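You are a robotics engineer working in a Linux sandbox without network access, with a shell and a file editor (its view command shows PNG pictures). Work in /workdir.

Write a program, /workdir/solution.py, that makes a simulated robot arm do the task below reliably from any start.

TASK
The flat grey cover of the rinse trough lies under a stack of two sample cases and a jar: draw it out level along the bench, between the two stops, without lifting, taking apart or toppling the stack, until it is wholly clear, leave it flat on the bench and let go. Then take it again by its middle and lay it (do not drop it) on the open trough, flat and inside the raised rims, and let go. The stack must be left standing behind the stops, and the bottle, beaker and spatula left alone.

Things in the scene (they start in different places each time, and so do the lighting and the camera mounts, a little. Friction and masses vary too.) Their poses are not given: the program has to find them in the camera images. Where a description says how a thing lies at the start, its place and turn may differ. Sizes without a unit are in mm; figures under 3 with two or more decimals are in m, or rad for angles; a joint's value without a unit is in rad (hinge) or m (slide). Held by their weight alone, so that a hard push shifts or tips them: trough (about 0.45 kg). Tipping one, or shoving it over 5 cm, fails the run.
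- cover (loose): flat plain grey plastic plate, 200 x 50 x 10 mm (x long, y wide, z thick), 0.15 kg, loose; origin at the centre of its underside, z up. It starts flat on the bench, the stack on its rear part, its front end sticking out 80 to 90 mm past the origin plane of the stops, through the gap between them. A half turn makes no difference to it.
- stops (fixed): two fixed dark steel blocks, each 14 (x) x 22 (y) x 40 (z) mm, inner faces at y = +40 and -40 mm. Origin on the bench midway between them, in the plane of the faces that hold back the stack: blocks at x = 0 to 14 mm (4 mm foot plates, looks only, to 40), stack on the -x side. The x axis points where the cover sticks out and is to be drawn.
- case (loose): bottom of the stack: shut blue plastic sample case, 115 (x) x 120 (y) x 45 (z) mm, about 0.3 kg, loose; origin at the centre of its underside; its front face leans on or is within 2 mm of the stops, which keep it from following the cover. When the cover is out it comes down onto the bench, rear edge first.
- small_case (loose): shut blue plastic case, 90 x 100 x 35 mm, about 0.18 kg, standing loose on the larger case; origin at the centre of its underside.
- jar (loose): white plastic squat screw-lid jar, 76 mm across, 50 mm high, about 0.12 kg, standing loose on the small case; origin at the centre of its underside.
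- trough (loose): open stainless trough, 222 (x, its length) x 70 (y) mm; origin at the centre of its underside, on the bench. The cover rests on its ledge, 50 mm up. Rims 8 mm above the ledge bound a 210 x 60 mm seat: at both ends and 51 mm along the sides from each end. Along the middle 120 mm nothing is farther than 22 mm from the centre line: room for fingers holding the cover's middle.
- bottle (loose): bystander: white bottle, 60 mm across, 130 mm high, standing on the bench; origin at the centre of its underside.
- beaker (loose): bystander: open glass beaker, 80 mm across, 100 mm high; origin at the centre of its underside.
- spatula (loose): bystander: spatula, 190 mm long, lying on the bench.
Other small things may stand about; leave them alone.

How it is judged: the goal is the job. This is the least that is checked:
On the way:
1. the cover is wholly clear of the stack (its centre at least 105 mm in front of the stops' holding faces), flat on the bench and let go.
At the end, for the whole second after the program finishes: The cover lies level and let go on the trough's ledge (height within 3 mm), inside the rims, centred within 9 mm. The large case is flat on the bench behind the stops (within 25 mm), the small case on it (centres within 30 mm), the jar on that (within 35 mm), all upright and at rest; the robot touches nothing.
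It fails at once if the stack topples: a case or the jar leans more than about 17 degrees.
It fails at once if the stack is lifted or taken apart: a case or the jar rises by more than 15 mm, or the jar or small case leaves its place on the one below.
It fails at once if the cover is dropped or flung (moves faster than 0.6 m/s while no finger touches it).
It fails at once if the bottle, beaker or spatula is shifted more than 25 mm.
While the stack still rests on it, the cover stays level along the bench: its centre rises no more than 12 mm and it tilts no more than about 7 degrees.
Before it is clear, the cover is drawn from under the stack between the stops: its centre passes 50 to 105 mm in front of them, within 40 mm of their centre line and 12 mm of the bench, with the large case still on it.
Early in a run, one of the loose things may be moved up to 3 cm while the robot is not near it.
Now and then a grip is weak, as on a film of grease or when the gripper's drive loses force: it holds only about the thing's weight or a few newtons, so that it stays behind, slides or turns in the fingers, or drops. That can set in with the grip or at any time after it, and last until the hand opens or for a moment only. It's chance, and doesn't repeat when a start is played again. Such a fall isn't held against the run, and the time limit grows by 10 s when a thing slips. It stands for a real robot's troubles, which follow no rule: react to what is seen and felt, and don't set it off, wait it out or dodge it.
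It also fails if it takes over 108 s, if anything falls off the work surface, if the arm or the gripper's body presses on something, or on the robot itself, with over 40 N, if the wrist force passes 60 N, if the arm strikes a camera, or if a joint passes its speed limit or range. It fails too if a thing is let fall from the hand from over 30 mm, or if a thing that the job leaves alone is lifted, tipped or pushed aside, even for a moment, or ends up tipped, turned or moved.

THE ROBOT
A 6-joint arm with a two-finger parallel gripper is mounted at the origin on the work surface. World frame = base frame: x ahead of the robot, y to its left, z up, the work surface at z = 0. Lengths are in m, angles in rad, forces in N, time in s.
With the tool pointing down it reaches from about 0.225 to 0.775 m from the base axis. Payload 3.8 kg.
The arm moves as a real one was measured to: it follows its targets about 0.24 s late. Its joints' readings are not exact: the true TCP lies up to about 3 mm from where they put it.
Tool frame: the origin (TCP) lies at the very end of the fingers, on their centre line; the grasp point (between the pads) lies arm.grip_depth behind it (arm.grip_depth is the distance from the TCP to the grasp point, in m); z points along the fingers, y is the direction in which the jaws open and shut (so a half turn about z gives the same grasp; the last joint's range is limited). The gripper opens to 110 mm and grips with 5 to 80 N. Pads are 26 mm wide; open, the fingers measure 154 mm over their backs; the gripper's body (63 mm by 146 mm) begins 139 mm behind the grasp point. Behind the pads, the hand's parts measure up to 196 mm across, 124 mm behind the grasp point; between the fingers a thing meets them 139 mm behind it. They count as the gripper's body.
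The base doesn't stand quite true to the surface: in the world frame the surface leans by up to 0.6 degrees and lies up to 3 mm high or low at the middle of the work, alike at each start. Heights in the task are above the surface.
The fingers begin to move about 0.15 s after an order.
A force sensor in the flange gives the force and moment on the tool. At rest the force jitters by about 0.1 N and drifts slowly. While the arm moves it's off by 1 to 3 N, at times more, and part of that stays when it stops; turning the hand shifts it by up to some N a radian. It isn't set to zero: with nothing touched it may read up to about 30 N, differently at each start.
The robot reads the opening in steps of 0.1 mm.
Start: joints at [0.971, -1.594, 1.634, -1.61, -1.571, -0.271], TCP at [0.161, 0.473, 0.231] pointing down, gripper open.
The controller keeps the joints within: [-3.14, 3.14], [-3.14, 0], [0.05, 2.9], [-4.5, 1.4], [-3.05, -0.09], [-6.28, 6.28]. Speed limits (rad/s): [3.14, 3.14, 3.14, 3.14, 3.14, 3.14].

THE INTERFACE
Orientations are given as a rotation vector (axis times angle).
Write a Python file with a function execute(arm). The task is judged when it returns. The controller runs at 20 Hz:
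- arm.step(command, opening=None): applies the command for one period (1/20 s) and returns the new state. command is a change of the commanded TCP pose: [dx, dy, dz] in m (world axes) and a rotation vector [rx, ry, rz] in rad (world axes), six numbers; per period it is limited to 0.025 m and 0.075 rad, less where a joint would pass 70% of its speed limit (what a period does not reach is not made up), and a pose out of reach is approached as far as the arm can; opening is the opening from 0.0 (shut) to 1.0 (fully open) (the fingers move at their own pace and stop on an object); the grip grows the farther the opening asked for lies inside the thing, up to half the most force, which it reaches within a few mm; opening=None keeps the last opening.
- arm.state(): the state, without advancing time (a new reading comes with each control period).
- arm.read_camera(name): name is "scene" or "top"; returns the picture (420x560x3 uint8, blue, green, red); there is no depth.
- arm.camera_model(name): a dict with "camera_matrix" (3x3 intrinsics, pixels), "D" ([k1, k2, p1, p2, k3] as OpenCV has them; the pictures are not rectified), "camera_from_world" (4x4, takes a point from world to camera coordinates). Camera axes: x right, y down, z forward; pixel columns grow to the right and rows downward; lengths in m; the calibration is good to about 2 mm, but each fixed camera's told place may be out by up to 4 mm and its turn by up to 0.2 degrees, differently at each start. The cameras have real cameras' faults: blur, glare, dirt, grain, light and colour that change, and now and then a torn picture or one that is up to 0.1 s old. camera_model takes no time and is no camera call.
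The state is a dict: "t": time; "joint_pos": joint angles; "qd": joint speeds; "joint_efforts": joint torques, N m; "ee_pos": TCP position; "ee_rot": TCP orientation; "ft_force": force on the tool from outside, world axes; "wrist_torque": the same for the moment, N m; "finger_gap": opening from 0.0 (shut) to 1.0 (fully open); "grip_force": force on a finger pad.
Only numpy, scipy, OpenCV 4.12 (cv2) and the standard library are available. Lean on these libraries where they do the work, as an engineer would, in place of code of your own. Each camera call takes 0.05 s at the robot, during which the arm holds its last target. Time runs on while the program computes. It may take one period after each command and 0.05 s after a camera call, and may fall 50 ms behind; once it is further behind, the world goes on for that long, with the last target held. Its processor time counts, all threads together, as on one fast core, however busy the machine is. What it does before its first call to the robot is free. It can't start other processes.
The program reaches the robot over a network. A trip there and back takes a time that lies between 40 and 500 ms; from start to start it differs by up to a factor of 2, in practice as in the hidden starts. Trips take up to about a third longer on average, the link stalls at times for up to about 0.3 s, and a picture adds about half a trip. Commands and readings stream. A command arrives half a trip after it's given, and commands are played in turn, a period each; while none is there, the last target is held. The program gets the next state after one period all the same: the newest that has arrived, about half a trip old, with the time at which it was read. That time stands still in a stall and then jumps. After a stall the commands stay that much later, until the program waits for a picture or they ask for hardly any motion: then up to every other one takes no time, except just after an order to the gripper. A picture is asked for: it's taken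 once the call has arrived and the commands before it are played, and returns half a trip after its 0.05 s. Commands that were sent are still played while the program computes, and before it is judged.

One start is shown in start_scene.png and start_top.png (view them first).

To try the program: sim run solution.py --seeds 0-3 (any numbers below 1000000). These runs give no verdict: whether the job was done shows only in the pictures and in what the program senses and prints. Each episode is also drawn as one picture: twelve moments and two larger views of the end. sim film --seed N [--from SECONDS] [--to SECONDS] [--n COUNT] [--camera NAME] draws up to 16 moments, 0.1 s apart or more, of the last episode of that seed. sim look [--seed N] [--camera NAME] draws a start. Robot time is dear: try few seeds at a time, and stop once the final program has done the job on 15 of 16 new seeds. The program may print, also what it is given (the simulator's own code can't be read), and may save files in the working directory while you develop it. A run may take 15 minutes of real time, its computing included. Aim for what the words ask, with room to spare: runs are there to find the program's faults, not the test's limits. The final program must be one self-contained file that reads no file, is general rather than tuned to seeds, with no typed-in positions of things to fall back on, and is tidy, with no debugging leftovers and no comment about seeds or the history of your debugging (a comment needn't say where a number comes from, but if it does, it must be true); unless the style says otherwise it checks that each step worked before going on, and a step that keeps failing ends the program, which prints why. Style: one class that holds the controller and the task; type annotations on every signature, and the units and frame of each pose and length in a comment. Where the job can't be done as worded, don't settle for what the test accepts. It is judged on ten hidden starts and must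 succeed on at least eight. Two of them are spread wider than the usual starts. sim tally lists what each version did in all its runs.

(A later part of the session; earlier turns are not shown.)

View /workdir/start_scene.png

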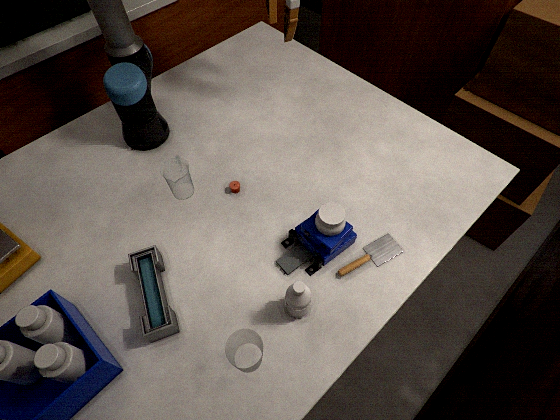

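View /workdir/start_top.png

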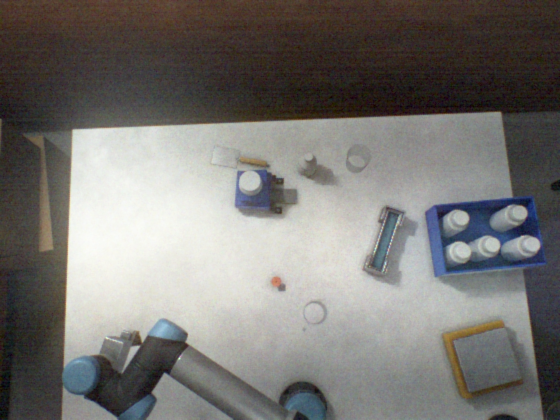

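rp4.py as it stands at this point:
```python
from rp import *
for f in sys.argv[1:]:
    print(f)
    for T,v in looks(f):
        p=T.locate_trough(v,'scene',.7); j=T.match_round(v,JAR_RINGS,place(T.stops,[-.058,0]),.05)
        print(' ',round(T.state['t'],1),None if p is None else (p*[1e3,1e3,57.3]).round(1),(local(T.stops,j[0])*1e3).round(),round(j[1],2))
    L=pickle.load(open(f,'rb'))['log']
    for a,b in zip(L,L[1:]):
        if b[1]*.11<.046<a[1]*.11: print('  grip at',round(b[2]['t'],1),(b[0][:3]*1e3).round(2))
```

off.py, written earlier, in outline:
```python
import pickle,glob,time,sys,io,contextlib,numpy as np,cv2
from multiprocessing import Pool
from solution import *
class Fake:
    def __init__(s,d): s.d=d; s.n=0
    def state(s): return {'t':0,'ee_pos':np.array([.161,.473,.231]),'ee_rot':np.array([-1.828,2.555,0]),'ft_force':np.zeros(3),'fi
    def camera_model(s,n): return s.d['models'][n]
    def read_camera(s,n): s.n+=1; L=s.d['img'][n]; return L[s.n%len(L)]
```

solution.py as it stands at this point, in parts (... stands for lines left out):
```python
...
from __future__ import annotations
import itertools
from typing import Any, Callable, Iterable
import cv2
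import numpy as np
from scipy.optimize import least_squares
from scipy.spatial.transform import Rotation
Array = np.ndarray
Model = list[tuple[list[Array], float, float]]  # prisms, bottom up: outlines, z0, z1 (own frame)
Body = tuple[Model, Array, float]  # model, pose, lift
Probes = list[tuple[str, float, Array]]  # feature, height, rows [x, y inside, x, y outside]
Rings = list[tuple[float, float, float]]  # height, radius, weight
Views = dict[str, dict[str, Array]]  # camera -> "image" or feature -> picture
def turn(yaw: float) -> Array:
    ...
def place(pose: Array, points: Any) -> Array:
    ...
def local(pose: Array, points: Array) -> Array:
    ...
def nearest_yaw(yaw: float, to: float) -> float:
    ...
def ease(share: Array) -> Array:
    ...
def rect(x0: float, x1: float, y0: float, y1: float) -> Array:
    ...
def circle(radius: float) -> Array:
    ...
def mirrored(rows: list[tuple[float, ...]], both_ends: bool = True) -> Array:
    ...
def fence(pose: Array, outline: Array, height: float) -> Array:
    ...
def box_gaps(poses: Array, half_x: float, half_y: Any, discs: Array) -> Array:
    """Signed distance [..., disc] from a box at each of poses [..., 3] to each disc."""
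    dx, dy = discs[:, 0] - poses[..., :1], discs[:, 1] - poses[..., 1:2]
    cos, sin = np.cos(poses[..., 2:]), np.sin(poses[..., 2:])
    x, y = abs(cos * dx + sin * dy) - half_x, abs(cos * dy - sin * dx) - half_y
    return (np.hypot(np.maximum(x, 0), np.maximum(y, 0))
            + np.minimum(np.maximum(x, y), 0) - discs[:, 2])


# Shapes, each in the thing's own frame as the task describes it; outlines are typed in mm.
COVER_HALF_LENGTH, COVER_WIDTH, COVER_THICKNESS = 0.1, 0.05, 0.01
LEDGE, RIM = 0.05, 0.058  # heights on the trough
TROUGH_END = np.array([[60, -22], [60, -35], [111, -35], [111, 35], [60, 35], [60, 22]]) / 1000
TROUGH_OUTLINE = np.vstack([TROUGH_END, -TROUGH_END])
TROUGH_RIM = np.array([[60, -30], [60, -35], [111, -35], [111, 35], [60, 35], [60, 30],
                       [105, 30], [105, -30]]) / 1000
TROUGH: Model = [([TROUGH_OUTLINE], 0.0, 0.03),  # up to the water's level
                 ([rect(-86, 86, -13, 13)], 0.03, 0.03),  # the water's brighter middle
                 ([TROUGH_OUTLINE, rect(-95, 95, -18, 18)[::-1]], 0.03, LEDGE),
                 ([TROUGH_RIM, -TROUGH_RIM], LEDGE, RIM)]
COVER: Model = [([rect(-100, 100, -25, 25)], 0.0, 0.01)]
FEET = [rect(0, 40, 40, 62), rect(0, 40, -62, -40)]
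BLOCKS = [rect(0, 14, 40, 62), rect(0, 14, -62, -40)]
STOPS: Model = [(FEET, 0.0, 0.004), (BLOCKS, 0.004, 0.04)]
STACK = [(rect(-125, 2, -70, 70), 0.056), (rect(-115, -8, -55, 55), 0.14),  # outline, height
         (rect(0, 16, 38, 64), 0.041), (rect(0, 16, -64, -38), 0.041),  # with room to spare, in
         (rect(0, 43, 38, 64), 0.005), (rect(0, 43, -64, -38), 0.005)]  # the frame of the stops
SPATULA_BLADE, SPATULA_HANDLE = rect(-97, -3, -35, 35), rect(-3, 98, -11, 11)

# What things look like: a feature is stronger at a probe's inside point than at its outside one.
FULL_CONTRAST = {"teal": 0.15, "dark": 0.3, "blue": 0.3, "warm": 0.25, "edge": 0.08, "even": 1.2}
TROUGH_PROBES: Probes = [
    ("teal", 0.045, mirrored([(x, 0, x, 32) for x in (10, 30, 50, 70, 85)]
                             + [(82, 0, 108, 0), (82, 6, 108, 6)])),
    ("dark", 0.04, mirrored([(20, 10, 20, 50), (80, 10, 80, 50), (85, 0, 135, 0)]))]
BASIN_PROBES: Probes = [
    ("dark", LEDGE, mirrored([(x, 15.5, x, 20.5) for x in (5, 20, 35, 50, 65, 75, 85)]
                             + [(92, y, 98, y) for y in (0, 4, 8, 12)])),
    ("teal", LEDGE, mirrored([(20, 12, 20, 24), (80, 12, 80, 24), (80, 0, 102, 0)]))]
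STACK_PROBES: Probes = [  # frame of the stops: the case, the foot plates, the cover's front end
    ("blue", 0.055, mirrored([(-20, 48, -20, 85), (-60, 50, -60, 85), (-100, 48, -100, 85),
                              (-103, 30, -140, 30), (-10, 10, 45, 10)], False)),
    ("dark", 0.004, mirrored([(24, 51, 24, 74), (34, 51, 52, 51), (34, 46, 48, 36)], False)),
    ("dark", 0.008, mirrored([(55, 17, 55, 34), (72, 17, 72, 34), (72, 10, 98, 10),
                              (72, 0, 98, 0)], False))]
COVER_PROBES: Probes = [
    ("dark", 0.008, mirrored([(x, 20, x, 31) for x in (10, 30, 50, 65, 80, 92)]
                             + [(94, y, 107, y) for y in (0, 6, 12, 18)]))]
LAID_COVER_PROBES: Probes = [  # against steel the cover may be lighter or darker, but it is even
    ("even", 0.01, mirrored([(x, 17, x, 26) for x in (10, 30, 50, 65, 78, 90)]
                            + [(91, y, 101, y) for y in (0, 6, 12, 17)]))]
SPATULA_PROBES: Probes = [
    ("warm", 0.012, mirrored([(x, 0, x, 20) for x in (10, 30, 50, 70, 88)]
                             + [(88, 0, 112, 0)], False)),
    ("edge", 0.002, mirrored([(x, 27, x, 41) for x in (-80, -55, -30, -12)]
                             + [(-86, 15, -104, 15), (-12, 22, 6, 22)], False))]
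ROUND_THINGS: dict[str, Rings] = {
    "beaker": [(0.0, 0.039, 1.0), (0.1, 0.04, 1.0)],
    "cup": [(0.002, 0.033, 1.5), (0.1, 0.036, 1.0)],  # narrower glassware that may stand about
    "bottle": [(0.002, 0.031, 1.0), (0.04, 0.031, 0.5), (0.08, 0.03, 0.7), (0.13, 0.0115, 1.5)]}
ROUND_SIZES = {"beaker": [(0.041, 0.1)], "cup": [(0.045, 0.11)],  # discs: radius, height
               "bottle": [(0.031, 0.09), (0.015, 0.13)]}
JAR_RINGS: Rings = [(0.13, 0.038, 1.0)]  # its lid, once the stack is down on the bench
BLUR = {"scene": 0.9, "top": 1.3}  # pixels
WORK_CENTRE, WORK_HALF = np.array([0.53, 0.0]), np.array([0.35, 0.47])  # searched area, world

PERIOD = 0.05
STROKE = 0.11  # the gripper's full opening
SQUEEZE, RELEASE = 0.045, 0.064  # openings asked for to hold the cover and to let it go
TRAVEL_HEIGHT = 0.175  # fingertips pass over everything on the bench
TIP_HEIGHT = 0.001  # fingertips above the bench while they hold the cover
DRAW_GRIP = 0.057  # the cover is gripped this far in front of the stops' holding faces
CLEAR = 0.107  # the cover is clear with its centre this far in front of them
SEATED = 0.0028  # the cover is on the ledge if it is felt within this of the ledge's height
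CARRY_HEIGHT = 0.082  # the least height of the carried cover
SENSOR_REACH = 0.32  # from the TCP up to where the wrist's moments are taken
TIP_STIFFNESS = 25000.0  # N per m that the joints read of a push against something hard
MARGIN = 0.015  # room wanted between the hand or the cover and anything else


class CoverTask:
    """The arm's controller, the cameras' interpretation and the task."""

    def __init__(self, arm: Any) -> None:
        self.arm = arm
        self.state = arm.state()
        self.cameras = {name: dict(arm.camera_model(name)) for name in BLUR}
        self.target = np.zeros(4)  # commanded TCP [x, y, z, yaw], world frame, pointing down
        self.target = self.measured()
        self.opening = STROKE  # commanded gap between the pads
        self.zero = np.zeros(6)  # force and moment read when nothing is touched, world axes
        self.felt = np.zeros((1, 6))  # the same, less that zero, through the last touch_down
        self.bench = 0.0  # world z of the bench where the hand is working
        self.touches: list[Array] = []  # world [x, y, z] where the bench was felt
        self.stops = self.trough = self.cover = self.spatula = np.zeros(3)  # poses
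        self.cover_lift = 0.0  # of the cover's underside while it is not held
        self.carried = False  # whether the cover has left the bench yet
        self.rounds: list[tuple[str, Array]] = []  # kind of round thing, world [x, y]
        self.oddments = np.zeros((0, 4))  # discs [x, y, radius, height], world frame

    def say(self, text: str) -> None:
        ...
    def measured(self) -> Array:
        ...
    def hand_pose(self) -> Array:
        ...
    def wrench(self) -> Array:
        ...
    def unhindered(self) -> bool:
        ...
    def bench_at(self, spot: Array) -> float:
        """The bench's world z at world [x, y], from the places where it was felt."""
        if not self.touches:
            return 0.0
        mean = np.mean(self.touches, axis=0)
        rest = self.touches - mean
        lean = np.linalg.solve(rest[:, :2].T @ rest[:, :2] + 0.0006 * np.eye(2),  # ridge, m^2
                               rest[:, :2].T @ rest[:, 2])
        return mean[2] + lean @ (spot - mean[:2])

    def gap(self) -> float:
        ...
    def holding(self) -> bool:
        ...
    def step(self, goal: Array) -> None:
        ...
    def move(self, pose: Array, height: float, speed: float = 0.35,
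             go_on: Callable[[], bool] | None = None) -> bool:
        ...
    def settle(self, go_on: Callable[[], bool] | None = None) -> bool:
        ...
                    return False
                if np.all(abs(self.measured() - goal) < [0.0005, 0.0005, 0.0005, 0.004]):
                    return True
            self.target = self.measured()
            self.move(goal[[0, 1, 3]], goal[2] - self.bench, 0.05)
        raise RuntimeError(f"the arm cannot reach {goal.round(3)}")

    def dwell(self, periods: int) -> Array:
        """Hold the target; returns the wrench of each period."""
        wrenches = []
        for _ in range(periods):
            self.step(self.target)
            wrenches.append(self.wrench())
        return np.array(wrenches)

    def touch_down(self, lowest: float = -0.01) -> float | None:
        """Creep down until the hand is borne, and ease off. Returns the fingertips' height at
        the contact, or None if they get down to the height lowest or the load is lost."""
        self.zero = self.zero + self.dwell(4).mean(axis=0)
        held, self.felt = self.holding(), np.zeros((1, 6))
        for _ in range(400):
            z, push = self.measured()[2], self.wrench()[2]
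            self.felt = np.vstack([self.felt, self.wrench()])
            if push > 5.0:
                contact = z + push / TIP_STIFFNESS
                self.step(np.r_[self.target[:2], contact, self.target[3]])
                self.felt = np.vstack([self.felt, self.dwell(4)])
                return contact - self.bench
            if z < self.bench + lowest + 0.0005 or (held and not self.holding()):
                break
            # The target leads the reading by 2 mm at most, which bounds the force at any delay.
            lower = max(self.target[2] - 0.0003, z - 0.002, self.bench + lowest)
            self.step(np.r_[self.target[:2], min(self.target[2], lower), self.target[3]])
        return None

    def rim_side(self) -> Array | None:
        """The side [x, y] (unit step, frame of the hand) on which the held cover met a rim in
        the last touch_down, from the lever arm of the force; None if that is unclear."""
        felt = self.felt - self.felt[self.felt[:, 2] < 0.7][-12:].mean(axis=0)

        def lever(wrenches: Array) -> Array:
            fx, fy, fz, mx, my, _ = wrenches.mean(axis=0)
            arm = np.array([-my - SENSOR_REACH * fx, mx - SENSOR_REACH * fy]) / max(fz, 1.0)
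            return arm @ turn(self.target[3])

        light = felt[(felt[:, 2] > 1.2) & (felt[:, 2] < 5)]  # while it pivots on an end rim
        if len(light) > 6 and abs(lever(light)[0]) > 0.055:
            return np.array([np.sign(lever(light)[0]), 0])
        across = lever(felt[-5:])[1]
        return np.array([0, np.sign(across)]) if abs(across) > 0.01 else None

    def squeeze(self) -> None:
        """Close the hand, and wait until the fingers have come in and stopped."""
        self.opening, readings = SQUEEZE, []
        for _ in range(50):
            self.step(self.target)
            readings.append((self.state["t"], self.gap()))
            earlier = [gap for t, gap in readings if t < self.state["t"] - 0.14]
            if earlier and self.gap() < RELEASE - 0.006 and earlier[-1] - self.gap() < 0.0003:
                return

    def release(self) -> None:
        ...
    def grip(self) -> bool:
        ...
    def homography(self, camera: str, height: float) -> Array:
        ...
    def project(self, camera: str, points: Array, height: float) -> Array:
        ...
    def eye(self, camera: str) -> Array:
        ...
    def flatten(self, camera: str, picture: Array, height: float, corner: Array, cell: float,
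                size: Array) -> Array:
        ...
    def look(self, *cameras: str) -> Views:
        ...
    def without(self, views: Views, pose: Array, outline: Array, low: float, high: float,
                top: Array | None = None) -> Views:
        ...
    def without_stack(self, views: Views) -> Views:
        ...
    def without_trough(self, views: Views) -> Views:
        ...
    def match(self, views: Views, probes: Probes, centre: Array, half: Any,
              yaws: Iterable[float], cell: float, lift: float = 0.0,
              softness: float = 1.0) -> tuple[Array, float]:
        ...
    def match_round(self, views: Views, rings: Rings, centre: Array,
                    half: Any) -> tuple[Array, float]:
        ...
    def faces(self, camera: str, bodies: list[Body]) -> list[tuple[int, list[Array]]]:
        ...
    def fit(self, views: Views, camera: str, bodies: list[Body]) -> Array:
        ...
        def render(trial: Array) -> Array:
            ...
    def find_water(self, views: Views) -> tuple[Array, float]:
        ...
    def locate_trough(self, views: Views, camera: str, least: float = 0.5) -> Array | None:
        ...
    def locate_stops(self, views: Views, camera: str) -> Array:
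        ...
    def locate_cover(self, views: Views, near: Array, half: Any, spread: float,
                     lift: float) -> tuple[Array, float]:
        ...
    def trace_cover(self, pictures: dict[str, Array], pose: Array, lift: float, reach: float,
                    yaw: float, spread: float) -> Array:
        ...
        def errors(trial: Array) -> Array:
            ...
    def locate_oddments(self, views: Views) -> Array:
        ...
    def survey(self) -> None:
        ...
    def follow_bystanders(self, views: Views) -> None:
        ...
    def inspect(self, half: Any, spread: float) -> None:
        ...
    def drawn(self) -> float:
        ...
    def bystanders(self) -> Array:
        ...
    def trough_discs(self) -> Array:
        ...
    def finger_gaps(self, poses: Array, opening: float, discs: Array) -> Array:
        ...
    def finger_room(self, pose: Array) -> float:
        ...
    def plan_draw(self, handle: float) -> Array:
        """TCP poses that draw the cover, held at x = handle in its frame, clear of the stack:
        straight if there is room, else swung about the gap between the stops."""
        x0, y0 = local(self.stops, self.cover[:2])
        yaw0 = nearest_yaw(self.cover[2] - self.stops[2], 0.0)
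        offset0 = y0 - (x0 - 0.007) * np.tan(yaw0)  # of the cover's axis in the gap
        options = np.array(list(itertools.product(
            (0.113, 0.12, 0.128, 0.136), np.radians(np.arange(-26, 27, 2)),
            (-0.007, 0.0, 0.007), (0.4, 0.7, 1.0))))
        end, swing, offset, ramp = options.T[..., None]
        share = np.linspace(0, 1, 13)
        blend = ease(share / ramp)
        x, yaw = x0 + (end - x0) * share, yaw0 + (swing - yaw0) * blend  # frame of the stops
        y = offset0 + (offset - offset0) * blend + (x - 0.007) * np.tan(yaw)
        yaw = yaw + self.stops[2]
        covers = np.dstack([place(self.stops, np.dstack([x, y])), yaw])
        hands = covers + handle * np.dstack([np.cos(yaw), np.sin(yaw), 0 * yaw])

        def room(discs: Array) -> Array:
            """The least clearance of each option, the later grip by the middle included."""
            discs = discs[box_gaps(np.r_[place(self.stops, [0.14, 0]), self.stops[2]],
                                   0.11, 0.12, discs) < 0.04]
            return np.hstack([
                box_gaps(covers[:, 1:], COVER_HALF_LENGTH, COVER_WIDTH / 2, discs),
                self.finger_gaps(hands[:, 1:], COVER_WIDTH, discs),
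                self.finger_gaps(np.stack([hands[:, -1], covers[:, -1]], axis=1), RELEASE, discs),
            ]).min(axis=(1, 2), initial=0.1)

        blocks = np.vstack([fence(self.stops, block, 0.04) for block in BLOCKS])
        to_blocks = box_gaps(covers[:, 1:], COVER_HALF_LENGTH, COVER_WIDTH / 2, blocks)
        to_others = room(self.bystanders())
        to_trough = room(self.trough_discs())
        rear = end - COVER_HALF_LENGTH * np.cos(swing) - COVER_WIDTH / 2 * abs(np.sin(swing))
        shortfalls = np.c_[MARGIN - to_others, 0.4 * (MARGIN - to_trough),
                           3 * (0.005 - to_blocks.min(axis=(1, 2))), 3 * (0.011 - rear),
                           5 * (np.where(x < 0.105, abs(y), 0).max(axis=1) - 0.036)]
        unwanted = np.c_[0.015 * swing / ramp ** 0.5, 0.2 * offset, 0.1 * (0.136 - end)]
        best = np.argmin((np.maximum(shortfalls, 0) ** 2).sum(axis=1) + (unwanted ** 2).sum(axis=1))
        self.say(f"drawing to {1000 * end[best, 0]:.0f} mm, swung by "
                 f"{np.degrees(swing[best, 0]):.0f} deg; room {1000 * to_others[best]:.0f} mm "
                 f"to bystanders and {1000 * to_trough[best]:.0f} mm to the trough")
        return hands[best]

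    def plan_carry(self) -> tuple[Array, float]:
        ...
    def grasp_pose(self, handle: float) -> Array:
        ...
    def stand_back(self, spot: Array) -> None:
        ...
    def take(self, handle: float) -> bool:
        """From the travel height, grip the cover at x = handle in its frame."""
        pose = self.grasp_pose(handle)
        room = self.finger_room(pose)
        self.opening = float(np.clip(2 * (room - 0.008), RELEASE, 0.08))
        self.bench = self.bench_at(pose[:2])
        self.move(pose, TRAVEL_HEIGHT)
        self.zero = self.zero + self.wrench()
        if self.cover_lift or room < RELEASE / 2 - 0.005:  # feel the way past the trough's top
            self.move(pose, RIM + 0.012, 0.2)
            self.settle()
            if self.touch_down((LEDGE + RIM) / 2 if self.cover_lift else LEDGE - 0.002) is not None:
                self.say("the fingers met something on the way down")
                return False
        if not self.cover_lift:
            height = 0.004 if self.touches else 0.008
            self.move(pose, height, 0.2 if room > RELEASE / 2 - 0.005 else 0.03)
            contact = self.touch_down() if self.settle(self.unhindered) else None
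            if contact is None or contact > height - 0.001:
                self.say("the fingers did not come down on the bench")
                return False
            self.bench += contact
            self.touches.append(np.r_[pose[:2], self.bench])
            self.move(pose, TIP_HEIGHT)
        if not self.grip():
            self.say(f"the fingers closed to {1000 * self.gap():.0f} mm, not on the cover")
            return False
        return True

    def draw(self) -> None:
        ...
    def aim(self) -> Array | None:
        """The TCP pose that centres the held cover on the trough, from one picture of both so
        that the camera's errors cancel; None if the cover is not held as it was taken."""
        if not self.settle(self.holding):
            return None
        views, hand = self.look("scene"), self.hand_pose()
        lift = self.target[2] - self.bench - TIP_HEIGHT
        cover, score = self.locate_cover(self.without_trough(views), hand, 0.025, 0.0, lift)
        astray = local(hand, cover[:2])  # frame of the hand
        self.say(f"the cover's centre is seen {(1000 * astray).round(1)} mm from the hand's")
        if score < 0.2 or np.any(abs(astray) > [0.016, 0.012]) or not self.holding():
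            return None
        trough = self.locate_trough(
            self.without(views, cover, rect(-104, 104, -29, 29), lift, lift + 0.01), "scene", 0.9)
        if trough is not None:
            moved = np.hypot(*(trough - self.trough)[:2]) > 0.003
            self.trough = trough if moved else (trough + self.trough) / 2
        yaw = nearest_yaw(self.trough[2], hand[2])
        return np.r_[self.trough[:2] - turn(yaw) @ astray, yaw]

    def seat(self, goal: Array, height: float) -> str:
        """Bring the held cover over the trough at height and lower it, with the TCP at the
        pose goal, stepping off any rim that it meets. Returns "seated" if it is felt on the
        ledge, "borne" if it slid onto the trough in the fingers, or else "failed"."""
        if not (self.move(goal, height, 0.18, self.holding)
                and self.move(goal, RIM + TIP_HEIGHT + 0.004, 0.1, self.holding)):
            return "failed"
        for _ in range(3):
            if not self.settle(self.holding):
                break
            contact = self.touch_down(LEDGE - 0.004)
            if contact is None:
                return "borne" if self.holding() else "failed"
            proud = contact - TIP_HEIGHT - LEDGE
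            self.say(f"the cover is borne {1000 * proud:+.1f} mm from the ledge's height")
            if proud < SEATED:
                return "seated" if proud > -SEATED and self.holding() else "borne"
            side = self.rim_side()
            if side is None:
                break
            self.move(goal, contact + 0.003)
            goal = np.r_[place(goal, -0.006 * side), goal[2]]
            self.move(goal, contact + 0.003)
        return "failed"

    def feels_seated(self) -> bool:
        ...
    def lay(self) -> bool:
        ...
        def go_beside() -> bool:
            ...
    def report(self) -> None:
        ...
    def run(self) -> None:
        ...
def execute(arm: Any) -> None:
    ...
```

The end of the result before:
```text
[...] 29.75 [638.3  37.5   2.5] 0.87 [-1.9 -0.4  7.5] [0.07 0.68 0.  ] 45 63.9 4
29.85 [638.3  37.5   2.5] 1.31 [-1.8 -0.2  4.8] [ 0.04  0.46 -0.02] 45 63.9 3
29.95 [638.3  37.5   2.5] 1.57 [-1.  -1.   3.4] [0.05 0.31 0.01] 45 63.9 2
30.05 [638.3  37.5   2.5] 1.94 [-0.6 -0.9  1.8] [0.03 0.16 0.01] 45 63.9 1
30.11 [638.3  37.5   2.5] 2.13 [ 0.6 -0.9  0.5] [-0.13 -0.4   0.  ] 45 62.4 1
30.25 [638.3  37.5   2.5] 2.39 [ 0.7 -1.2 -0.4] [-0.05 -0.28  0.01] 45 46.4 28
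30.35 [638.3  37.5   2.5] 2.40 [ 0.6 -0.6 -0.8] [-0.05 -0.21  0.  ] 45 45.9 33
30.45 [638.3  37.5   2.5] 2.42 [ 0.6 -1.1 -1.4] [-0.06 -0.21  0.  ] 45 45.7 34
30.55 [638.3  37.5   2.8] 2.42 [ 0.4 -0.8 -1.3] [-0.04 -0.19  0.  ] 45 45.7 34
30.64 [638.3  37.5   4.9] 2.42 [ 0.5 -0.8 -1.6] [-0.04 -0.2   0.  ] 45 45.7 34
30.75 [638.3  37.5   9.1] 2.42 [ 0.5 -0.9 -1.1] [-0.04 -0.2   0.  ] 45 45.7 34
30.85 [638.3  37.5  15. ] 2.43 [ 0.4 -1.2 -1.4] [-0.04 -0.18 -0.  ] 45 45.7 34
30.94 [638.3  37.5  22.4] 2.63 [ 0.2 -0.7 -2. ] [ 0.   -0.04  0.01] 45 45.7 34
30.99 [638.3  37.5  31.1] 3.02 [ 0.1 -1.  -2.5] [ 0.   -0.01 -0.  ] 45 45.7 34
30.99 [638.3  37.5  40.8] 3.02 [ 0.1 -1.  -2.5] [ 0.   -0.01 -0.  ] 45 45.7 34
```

```bash
cd /workdir; python3 - <<'E'
exec(open('ed.py').read())
between("    def dwell(","    def rim_side",'''    def dwell(self, periods: int) -> Array:
        """Hold the target; returns the wrench and the TCP's world z of each period."""
        readings = []
        for _ in range(periods):
            self.step(self.target)
            readings.append(np.r_[self.wrench(), self.state["ee_pos"][2]])
        return np.array(readings)

    def touch_down(self, lowest: float = -0.01) -> float | None:
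        """Creep down until the hand is borne, and ease off. Returns the fingertips' height at
        the contact, or None if they get down to the height lowest or the load is lost."""
        self.zero = self.zero + self.dwell(4).mean(axis=0)[:6]
        held, self.felt = self.holding(), np.zeros((1, 7))
        for _ in range(400):
            z, push = self.measured()[2], self.wrench()[2]
            self.felt = np.vstack([self.felt, np.r_[self.wrench(), z]])
            if push > 5.0:
                self.step(np.r_[self.target[:2], z + push * GIVE, self.target[3]])
                self.felt = np.vstack([self.felt, self.dwell(3)])
                # Follow the line of height against force back to no force.
                pushes, zs = self.felt[-6:][self.felt[-6:, 2] > 3][:, [2, 6]].T
                rest = pushes - pushes.mean()
                give = (0.5 * GIVE - rest @ (zs - zs.mean())) / (0.5 + rest @ rest)
                return zs.mean() + np.clip(give, 0, 5 * GIVE) * pushes.mean() - self.bench
            if z < self.bench + lowest + 0.0005 or (held and not self.holding()):
                break
            # The target leads the reading by 2 mm at most, which bounds the force at any delay.
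            lower = max(self.target[2] - 0.0003, z - 0.002, self.bench + lowest)
            self.step(np.r_[self.target[:2], min(self.target[2], lower), self.target[3]])
        return None

    def light_touches(self) -> Array:
        """The readings of the last touch_down in which the held cover bore only lightly, as
        it does while it pivots in the fingers."""
        felt = self.felt - self.felt[self.felt[:, 2] < 0.7][-12:].mean(axis=0)
        return felt[(felt[:, 2] > 1.2) & (felt[:, 2] < 5)]

''')
rep("TIP_STIFFNESS = 25000.0  # N per m that the joints read of a push against something hard","GIVE = 4e-5  # m per N that the joints typically read of a push against something hard")
rep('''        self.felt = np.zeros((1, 6))  # the same, less that zero, through the last touch_down''','''        self.felt = np.zeros((1, 7))  # wrenches and TCP world z through the last touch_down''')
between("    def light_touches","    def squeeze",'''    def rim_side(self) -> tuple[Array | None, bool]:
        """From the last touch_down with the cover held: the side [x, y] (unit step, frame of
        the hand) on which it bore, if that is clear, and whether it pivoted in the fingers."""
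        felt = (self.felt - self.felt[self.felt[:, 2] < 0.7][-12:].mean(axis=0))[:, :6]

        def lever(wrenches: Array) -> Array:
            """Where the upward force acts: [x, y] in the frame of the hand."""
            fx, fy, fz, mx, my, _ = wrenches.mean(axis=0)
            arm = np.array([-my - SENSOR_REACH * fx, mx - SENSOR_REACH * fy]) / max(fz, 1.0)
            return arm @ turn(self.target[3])

        light = felt[(felt[:, 2] > 1.2) & (felt[:, 2] < 5)]
        pivoted = len(light) > 5
        if pivoted and abs(lever(light)[0]) > 0.055:
            return np.array([np.sign(lever(light)[0]), 0]), pivoted
        across = lever(felt[-4:])[1]
        return (np.array([0, np.sign(across)]) if abs(across) > 0.01 else None), pivoted

''')
rep('''            if proud < SEATED:
                return "seated" if proud > -SEATED and self.holding() else "borne"
            side = self.rim_side()
''','''            side, pivoted = self.rim_side()
            if proud < (SEATED if pivoted else SEATED_FLAT):
                return "seated" if proud > -SEATED and self.holding() else "borne"
''')
rep("SEATED = 0.0028  # the cover is on the ledge if it is felt within this of the ledge's height","SEATED = 0.0028  # felt within this of the ledge's height, no end of the cover is on a rim\nSEATED_FLAT = 0.0045  # the same for a cover that came down flat, on the ledge or on both rims")
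rep("0.0006 * np.eye(2),  # ridge","0.001 * np.eye(2),  # ridge")
rep('''            height = 0.004 if self.touches else 0.008
''','''            height = min([0.008] + [0.0035 + 0.012 * np.hypot(*(touch[:2] - pose[:2]))
                                    for touch in self.touches])
''')
rep('''                self.say("the fingers did not come down on the bench")
''','''                self.say("the fingers did not come down on the bench")
                self.touches.clear()
''')
rep('"scene", 0.9)','"scene", 0.65)')
rep("[:2]) > 0.003\n            self.trough = trough","[:2]) > 0.004\n            self.trough = trough")
rep("JAR_RINGS: Rings = [(0.13, 0.038, 1.0)]  # its lid, once the stack is down on the bench","JAR_RINGS: Rings = [(0.085, 0.037, 1.0), (0.13, 0.036, 1.0)]  # once the cover is out")
save()
E
python3 rp4.py logs/* | grep -v grip
cat > t6.py <<'E'
from off import *
import solution,inspect,textwrap
src=textwrap.dedent(inspect.getsource(CoverTask.plan_draw))
V={'base':src,'wide':src.replace('-26, 27','-34, 35').replace('x < 0.105','x < 0.085'),'fast':src.replace('(0.4, 0.7, 1.0)','(0.25,0.4,0.55,0.7,1.0)'),'off':src.replace('(-0.007, 0.0, 0.007)','(-0.01,-0.005,0,0.005,0.01)'),'nofing':src.replace('self.finger_gaps(hands[:, 1:], COVER_WIDTH, discs),','').replace('hands[:, -1], covers','covers[:, -1], covers')}
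for f in('s124','s121','s106','s148','s139'):
    T=CoverTask(Fake(pickle.load(open(f'data/{f}.pkl','rb')))); T.settle=T.move=lambda *a:None
    with contextlib.redirect_stdout(io.StringIO()): T.survey(); T.inspect(.04,.04)
    print(f,[(k,(local(T.stops,p)*1e3).round()) for k,p in T.rounds])
    for k,s in V.items():
        g=dict(vars(solution)); exec(s,g); print(k,end=' '); g['plan_draw'](T,DRAW_GRIP-T.drawn())
E
python3 t6.py
```

```text
logs/1799224681.01.pkl
  6.3 [ 425.2 -197.6   13.1] [-66.   7.] 0.41
  22.6 [ 430.  -182.8   13.3] [-81.  15.] 0.48
  33.1 [ 431.6 -182.6   13.6] [-78.  16.] 0.5
  43.8 None [-78.  16.] 0.5
  45.3 None [-78.  16.] 0.49
logs/1799224681.57.pkl
  7.3 [ 545.8 -299.6    2.9] [-65.  39.] 0.17
  21.7 [ 547.3 -299.7    2.6] [-68. -21.] 0.4
  32.5 [ 546.6 -300.3    3.2] [-68. -21.] 0.41
  43.1 None [-68. -21.] 0.41
  44.6 None [-68. -21.] 0.41
logs/1799224682.48.pkl
  7.6 [ 565.4 -373.1   -0.7] [-17. -16.] 0.17
  22.9 [ 566.5 -373.1   -0.6] [-59.  -9.] 0.56
  33.9 [ 566.7 -373.    -0.7] [-59.  -9.] 0.56
  44.1 None [-59.  -9.] 0.56
  45.7 None [-59.  -9.] 0.57
logs/1799224703.43.pkl
  7.8 [ 484.4 -375.   168.6] [-36.  48.] 0.18
  23.3 [ 485.5 -375.   168.6] [-56.  -6.] 0.42
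  35.9 [ 484.5 -375.7  168.3] [-59.  -9.] 0.52
  55.6 [ 483.7 -375.5  168.4] [-59.  -9.] 0.52
  63.8 [ 484.5 -375.5  168.3] [-59.  -9.] 0.52
  71.9 [ 483.9 -375.2  168.5] [-56.  -6.] 0.53
  80.0 [ 484.7 -375.1  168.6] [-59.  -9.] 0.52
s124 [('beaker', array([203.,  27.])), ('beaker', array([ 148., -407.])), ('bottle', array([321.,  31.]))]
base   0.0 s  drawing to 120 mm, swung by -26 deg; room -6 mm to bystanders and 100 mm to the trough
wide   0.0 s  drawing to 120 mm, swung by -28 deg; room 6 mm to bystanders and 100 mm to the trough
fast   0.0 s  drawing to 120 mm, swung by -26 deg; room -6 mm to bystanders and 100 mm to the trough
off   0.0 s  drawing to 136 mm, swung by -22 deg; room -9 mm to bystanders and 100 mm to the trough
nofing   0.0 s  drawing to 113 mm, swung by -14 deg; room 15 mm to bystanders and 100 mm to the trough
s121 [('beaker', array([135.,  81.])), ('beaker', array([ 114., -363.])), ('bottle', array([297.,  76.]))]
base   0.0 s  drawing to 113 mm, swung by -16 deg; room 4 mm to bystanders and 100 mm to the trough
wide   0.0 s  drawing to 113 mm, swung by -16 deg; room 4 mm to bystanders and 100 mm to the trough
fast   0.0 s  drawing to 128 mm, swung by -16 deg; room 8 mm to bystanders and 100 mm to the trough
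off   0.0 s  drawing to 113 mm, swung by -18 deg; room 4 mm to bystanders and 100 mm to the trough
nofing   0.0 s  drawing to 136 mm, swung by -18 deg; room 16 mm to bystanders and 100 mm to the trough
s106 [('beaker', array([174.,  66.])), ('beaker', array([ 130., -422.])), ('bottle', array([295.,  51.]))]
base   0.0 s  drawing to 128 mm, swung by -22 deg; room 10 mm to bystanders and 100 mm to the trough
wide   0.0 s  drawing to 113 mm, swung by -24 deg; room 11 mm to bystanders and 100 mm to the trough
fast   0.0 s  drawing to 128 mm, swung by -22 deg; room 10 mm to bystanders and 100 mm to the trough
off   0.0 s  drawing to 128 mm, swung by -20 deg; room 11 mm to bystanders and 100 mm to the trough
nofing   0.0 s  drawing to 136 mm, swung by -24 deg; room 15 mm to bystanders and 100 mm to the trough
s148 [('beaker', array([398.,  48.])), ('beaker', array([ 155., -400.])), ('bottle', array([176.,  59.]))]
base   0.0 s  drawing to 120 mm, swung by -16 deg; room 11 mm to bystanders and 100 mm to the trough
wide   0.0 s  drawing to 120 mm, swung by -18 deg; room 13 mm to bystanders and 100 mm to the trough
fast   0.0 s  drawing to 120 mm, swung by -16 deg; room 12 mm to bystanders and 100 mm to the trough
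off   0.0 s  drawing to 120 mm, swung by -18 deg; room 12 mm to bystanders and 100 mm to the trough
nofing   0.0 s  drawing to 113 mm, swung by -2 deg; room 15 mm to bystanders and 100 mm to the trough
s139 [('beaker', array([132., 258.])), ('bottle', array([332., 359.]))]
base   0.0 s  drawing to 113 mm, swung by 6 deg; room 13 mm to bystanders and -12 mm to the trough
wide   0.0 s  drawing to 113 mm, swung by 6 deg; room 13 mm to bystanders and -12 mm to the trough
fast   0.0 s  drawing to 113 mm, swung by 6 deg; room 15 mm to bystanders and -12 mm to the trough
off   0.0 s  drawing to 113 mm, swung by 6 deg; room 13 mm to bystanders and -12 mm to the trough
nofing   0.0 s  drawing to 113 mm, swung by 0 deg; room 14 mm to bystanders and -1 mm to the trough
```

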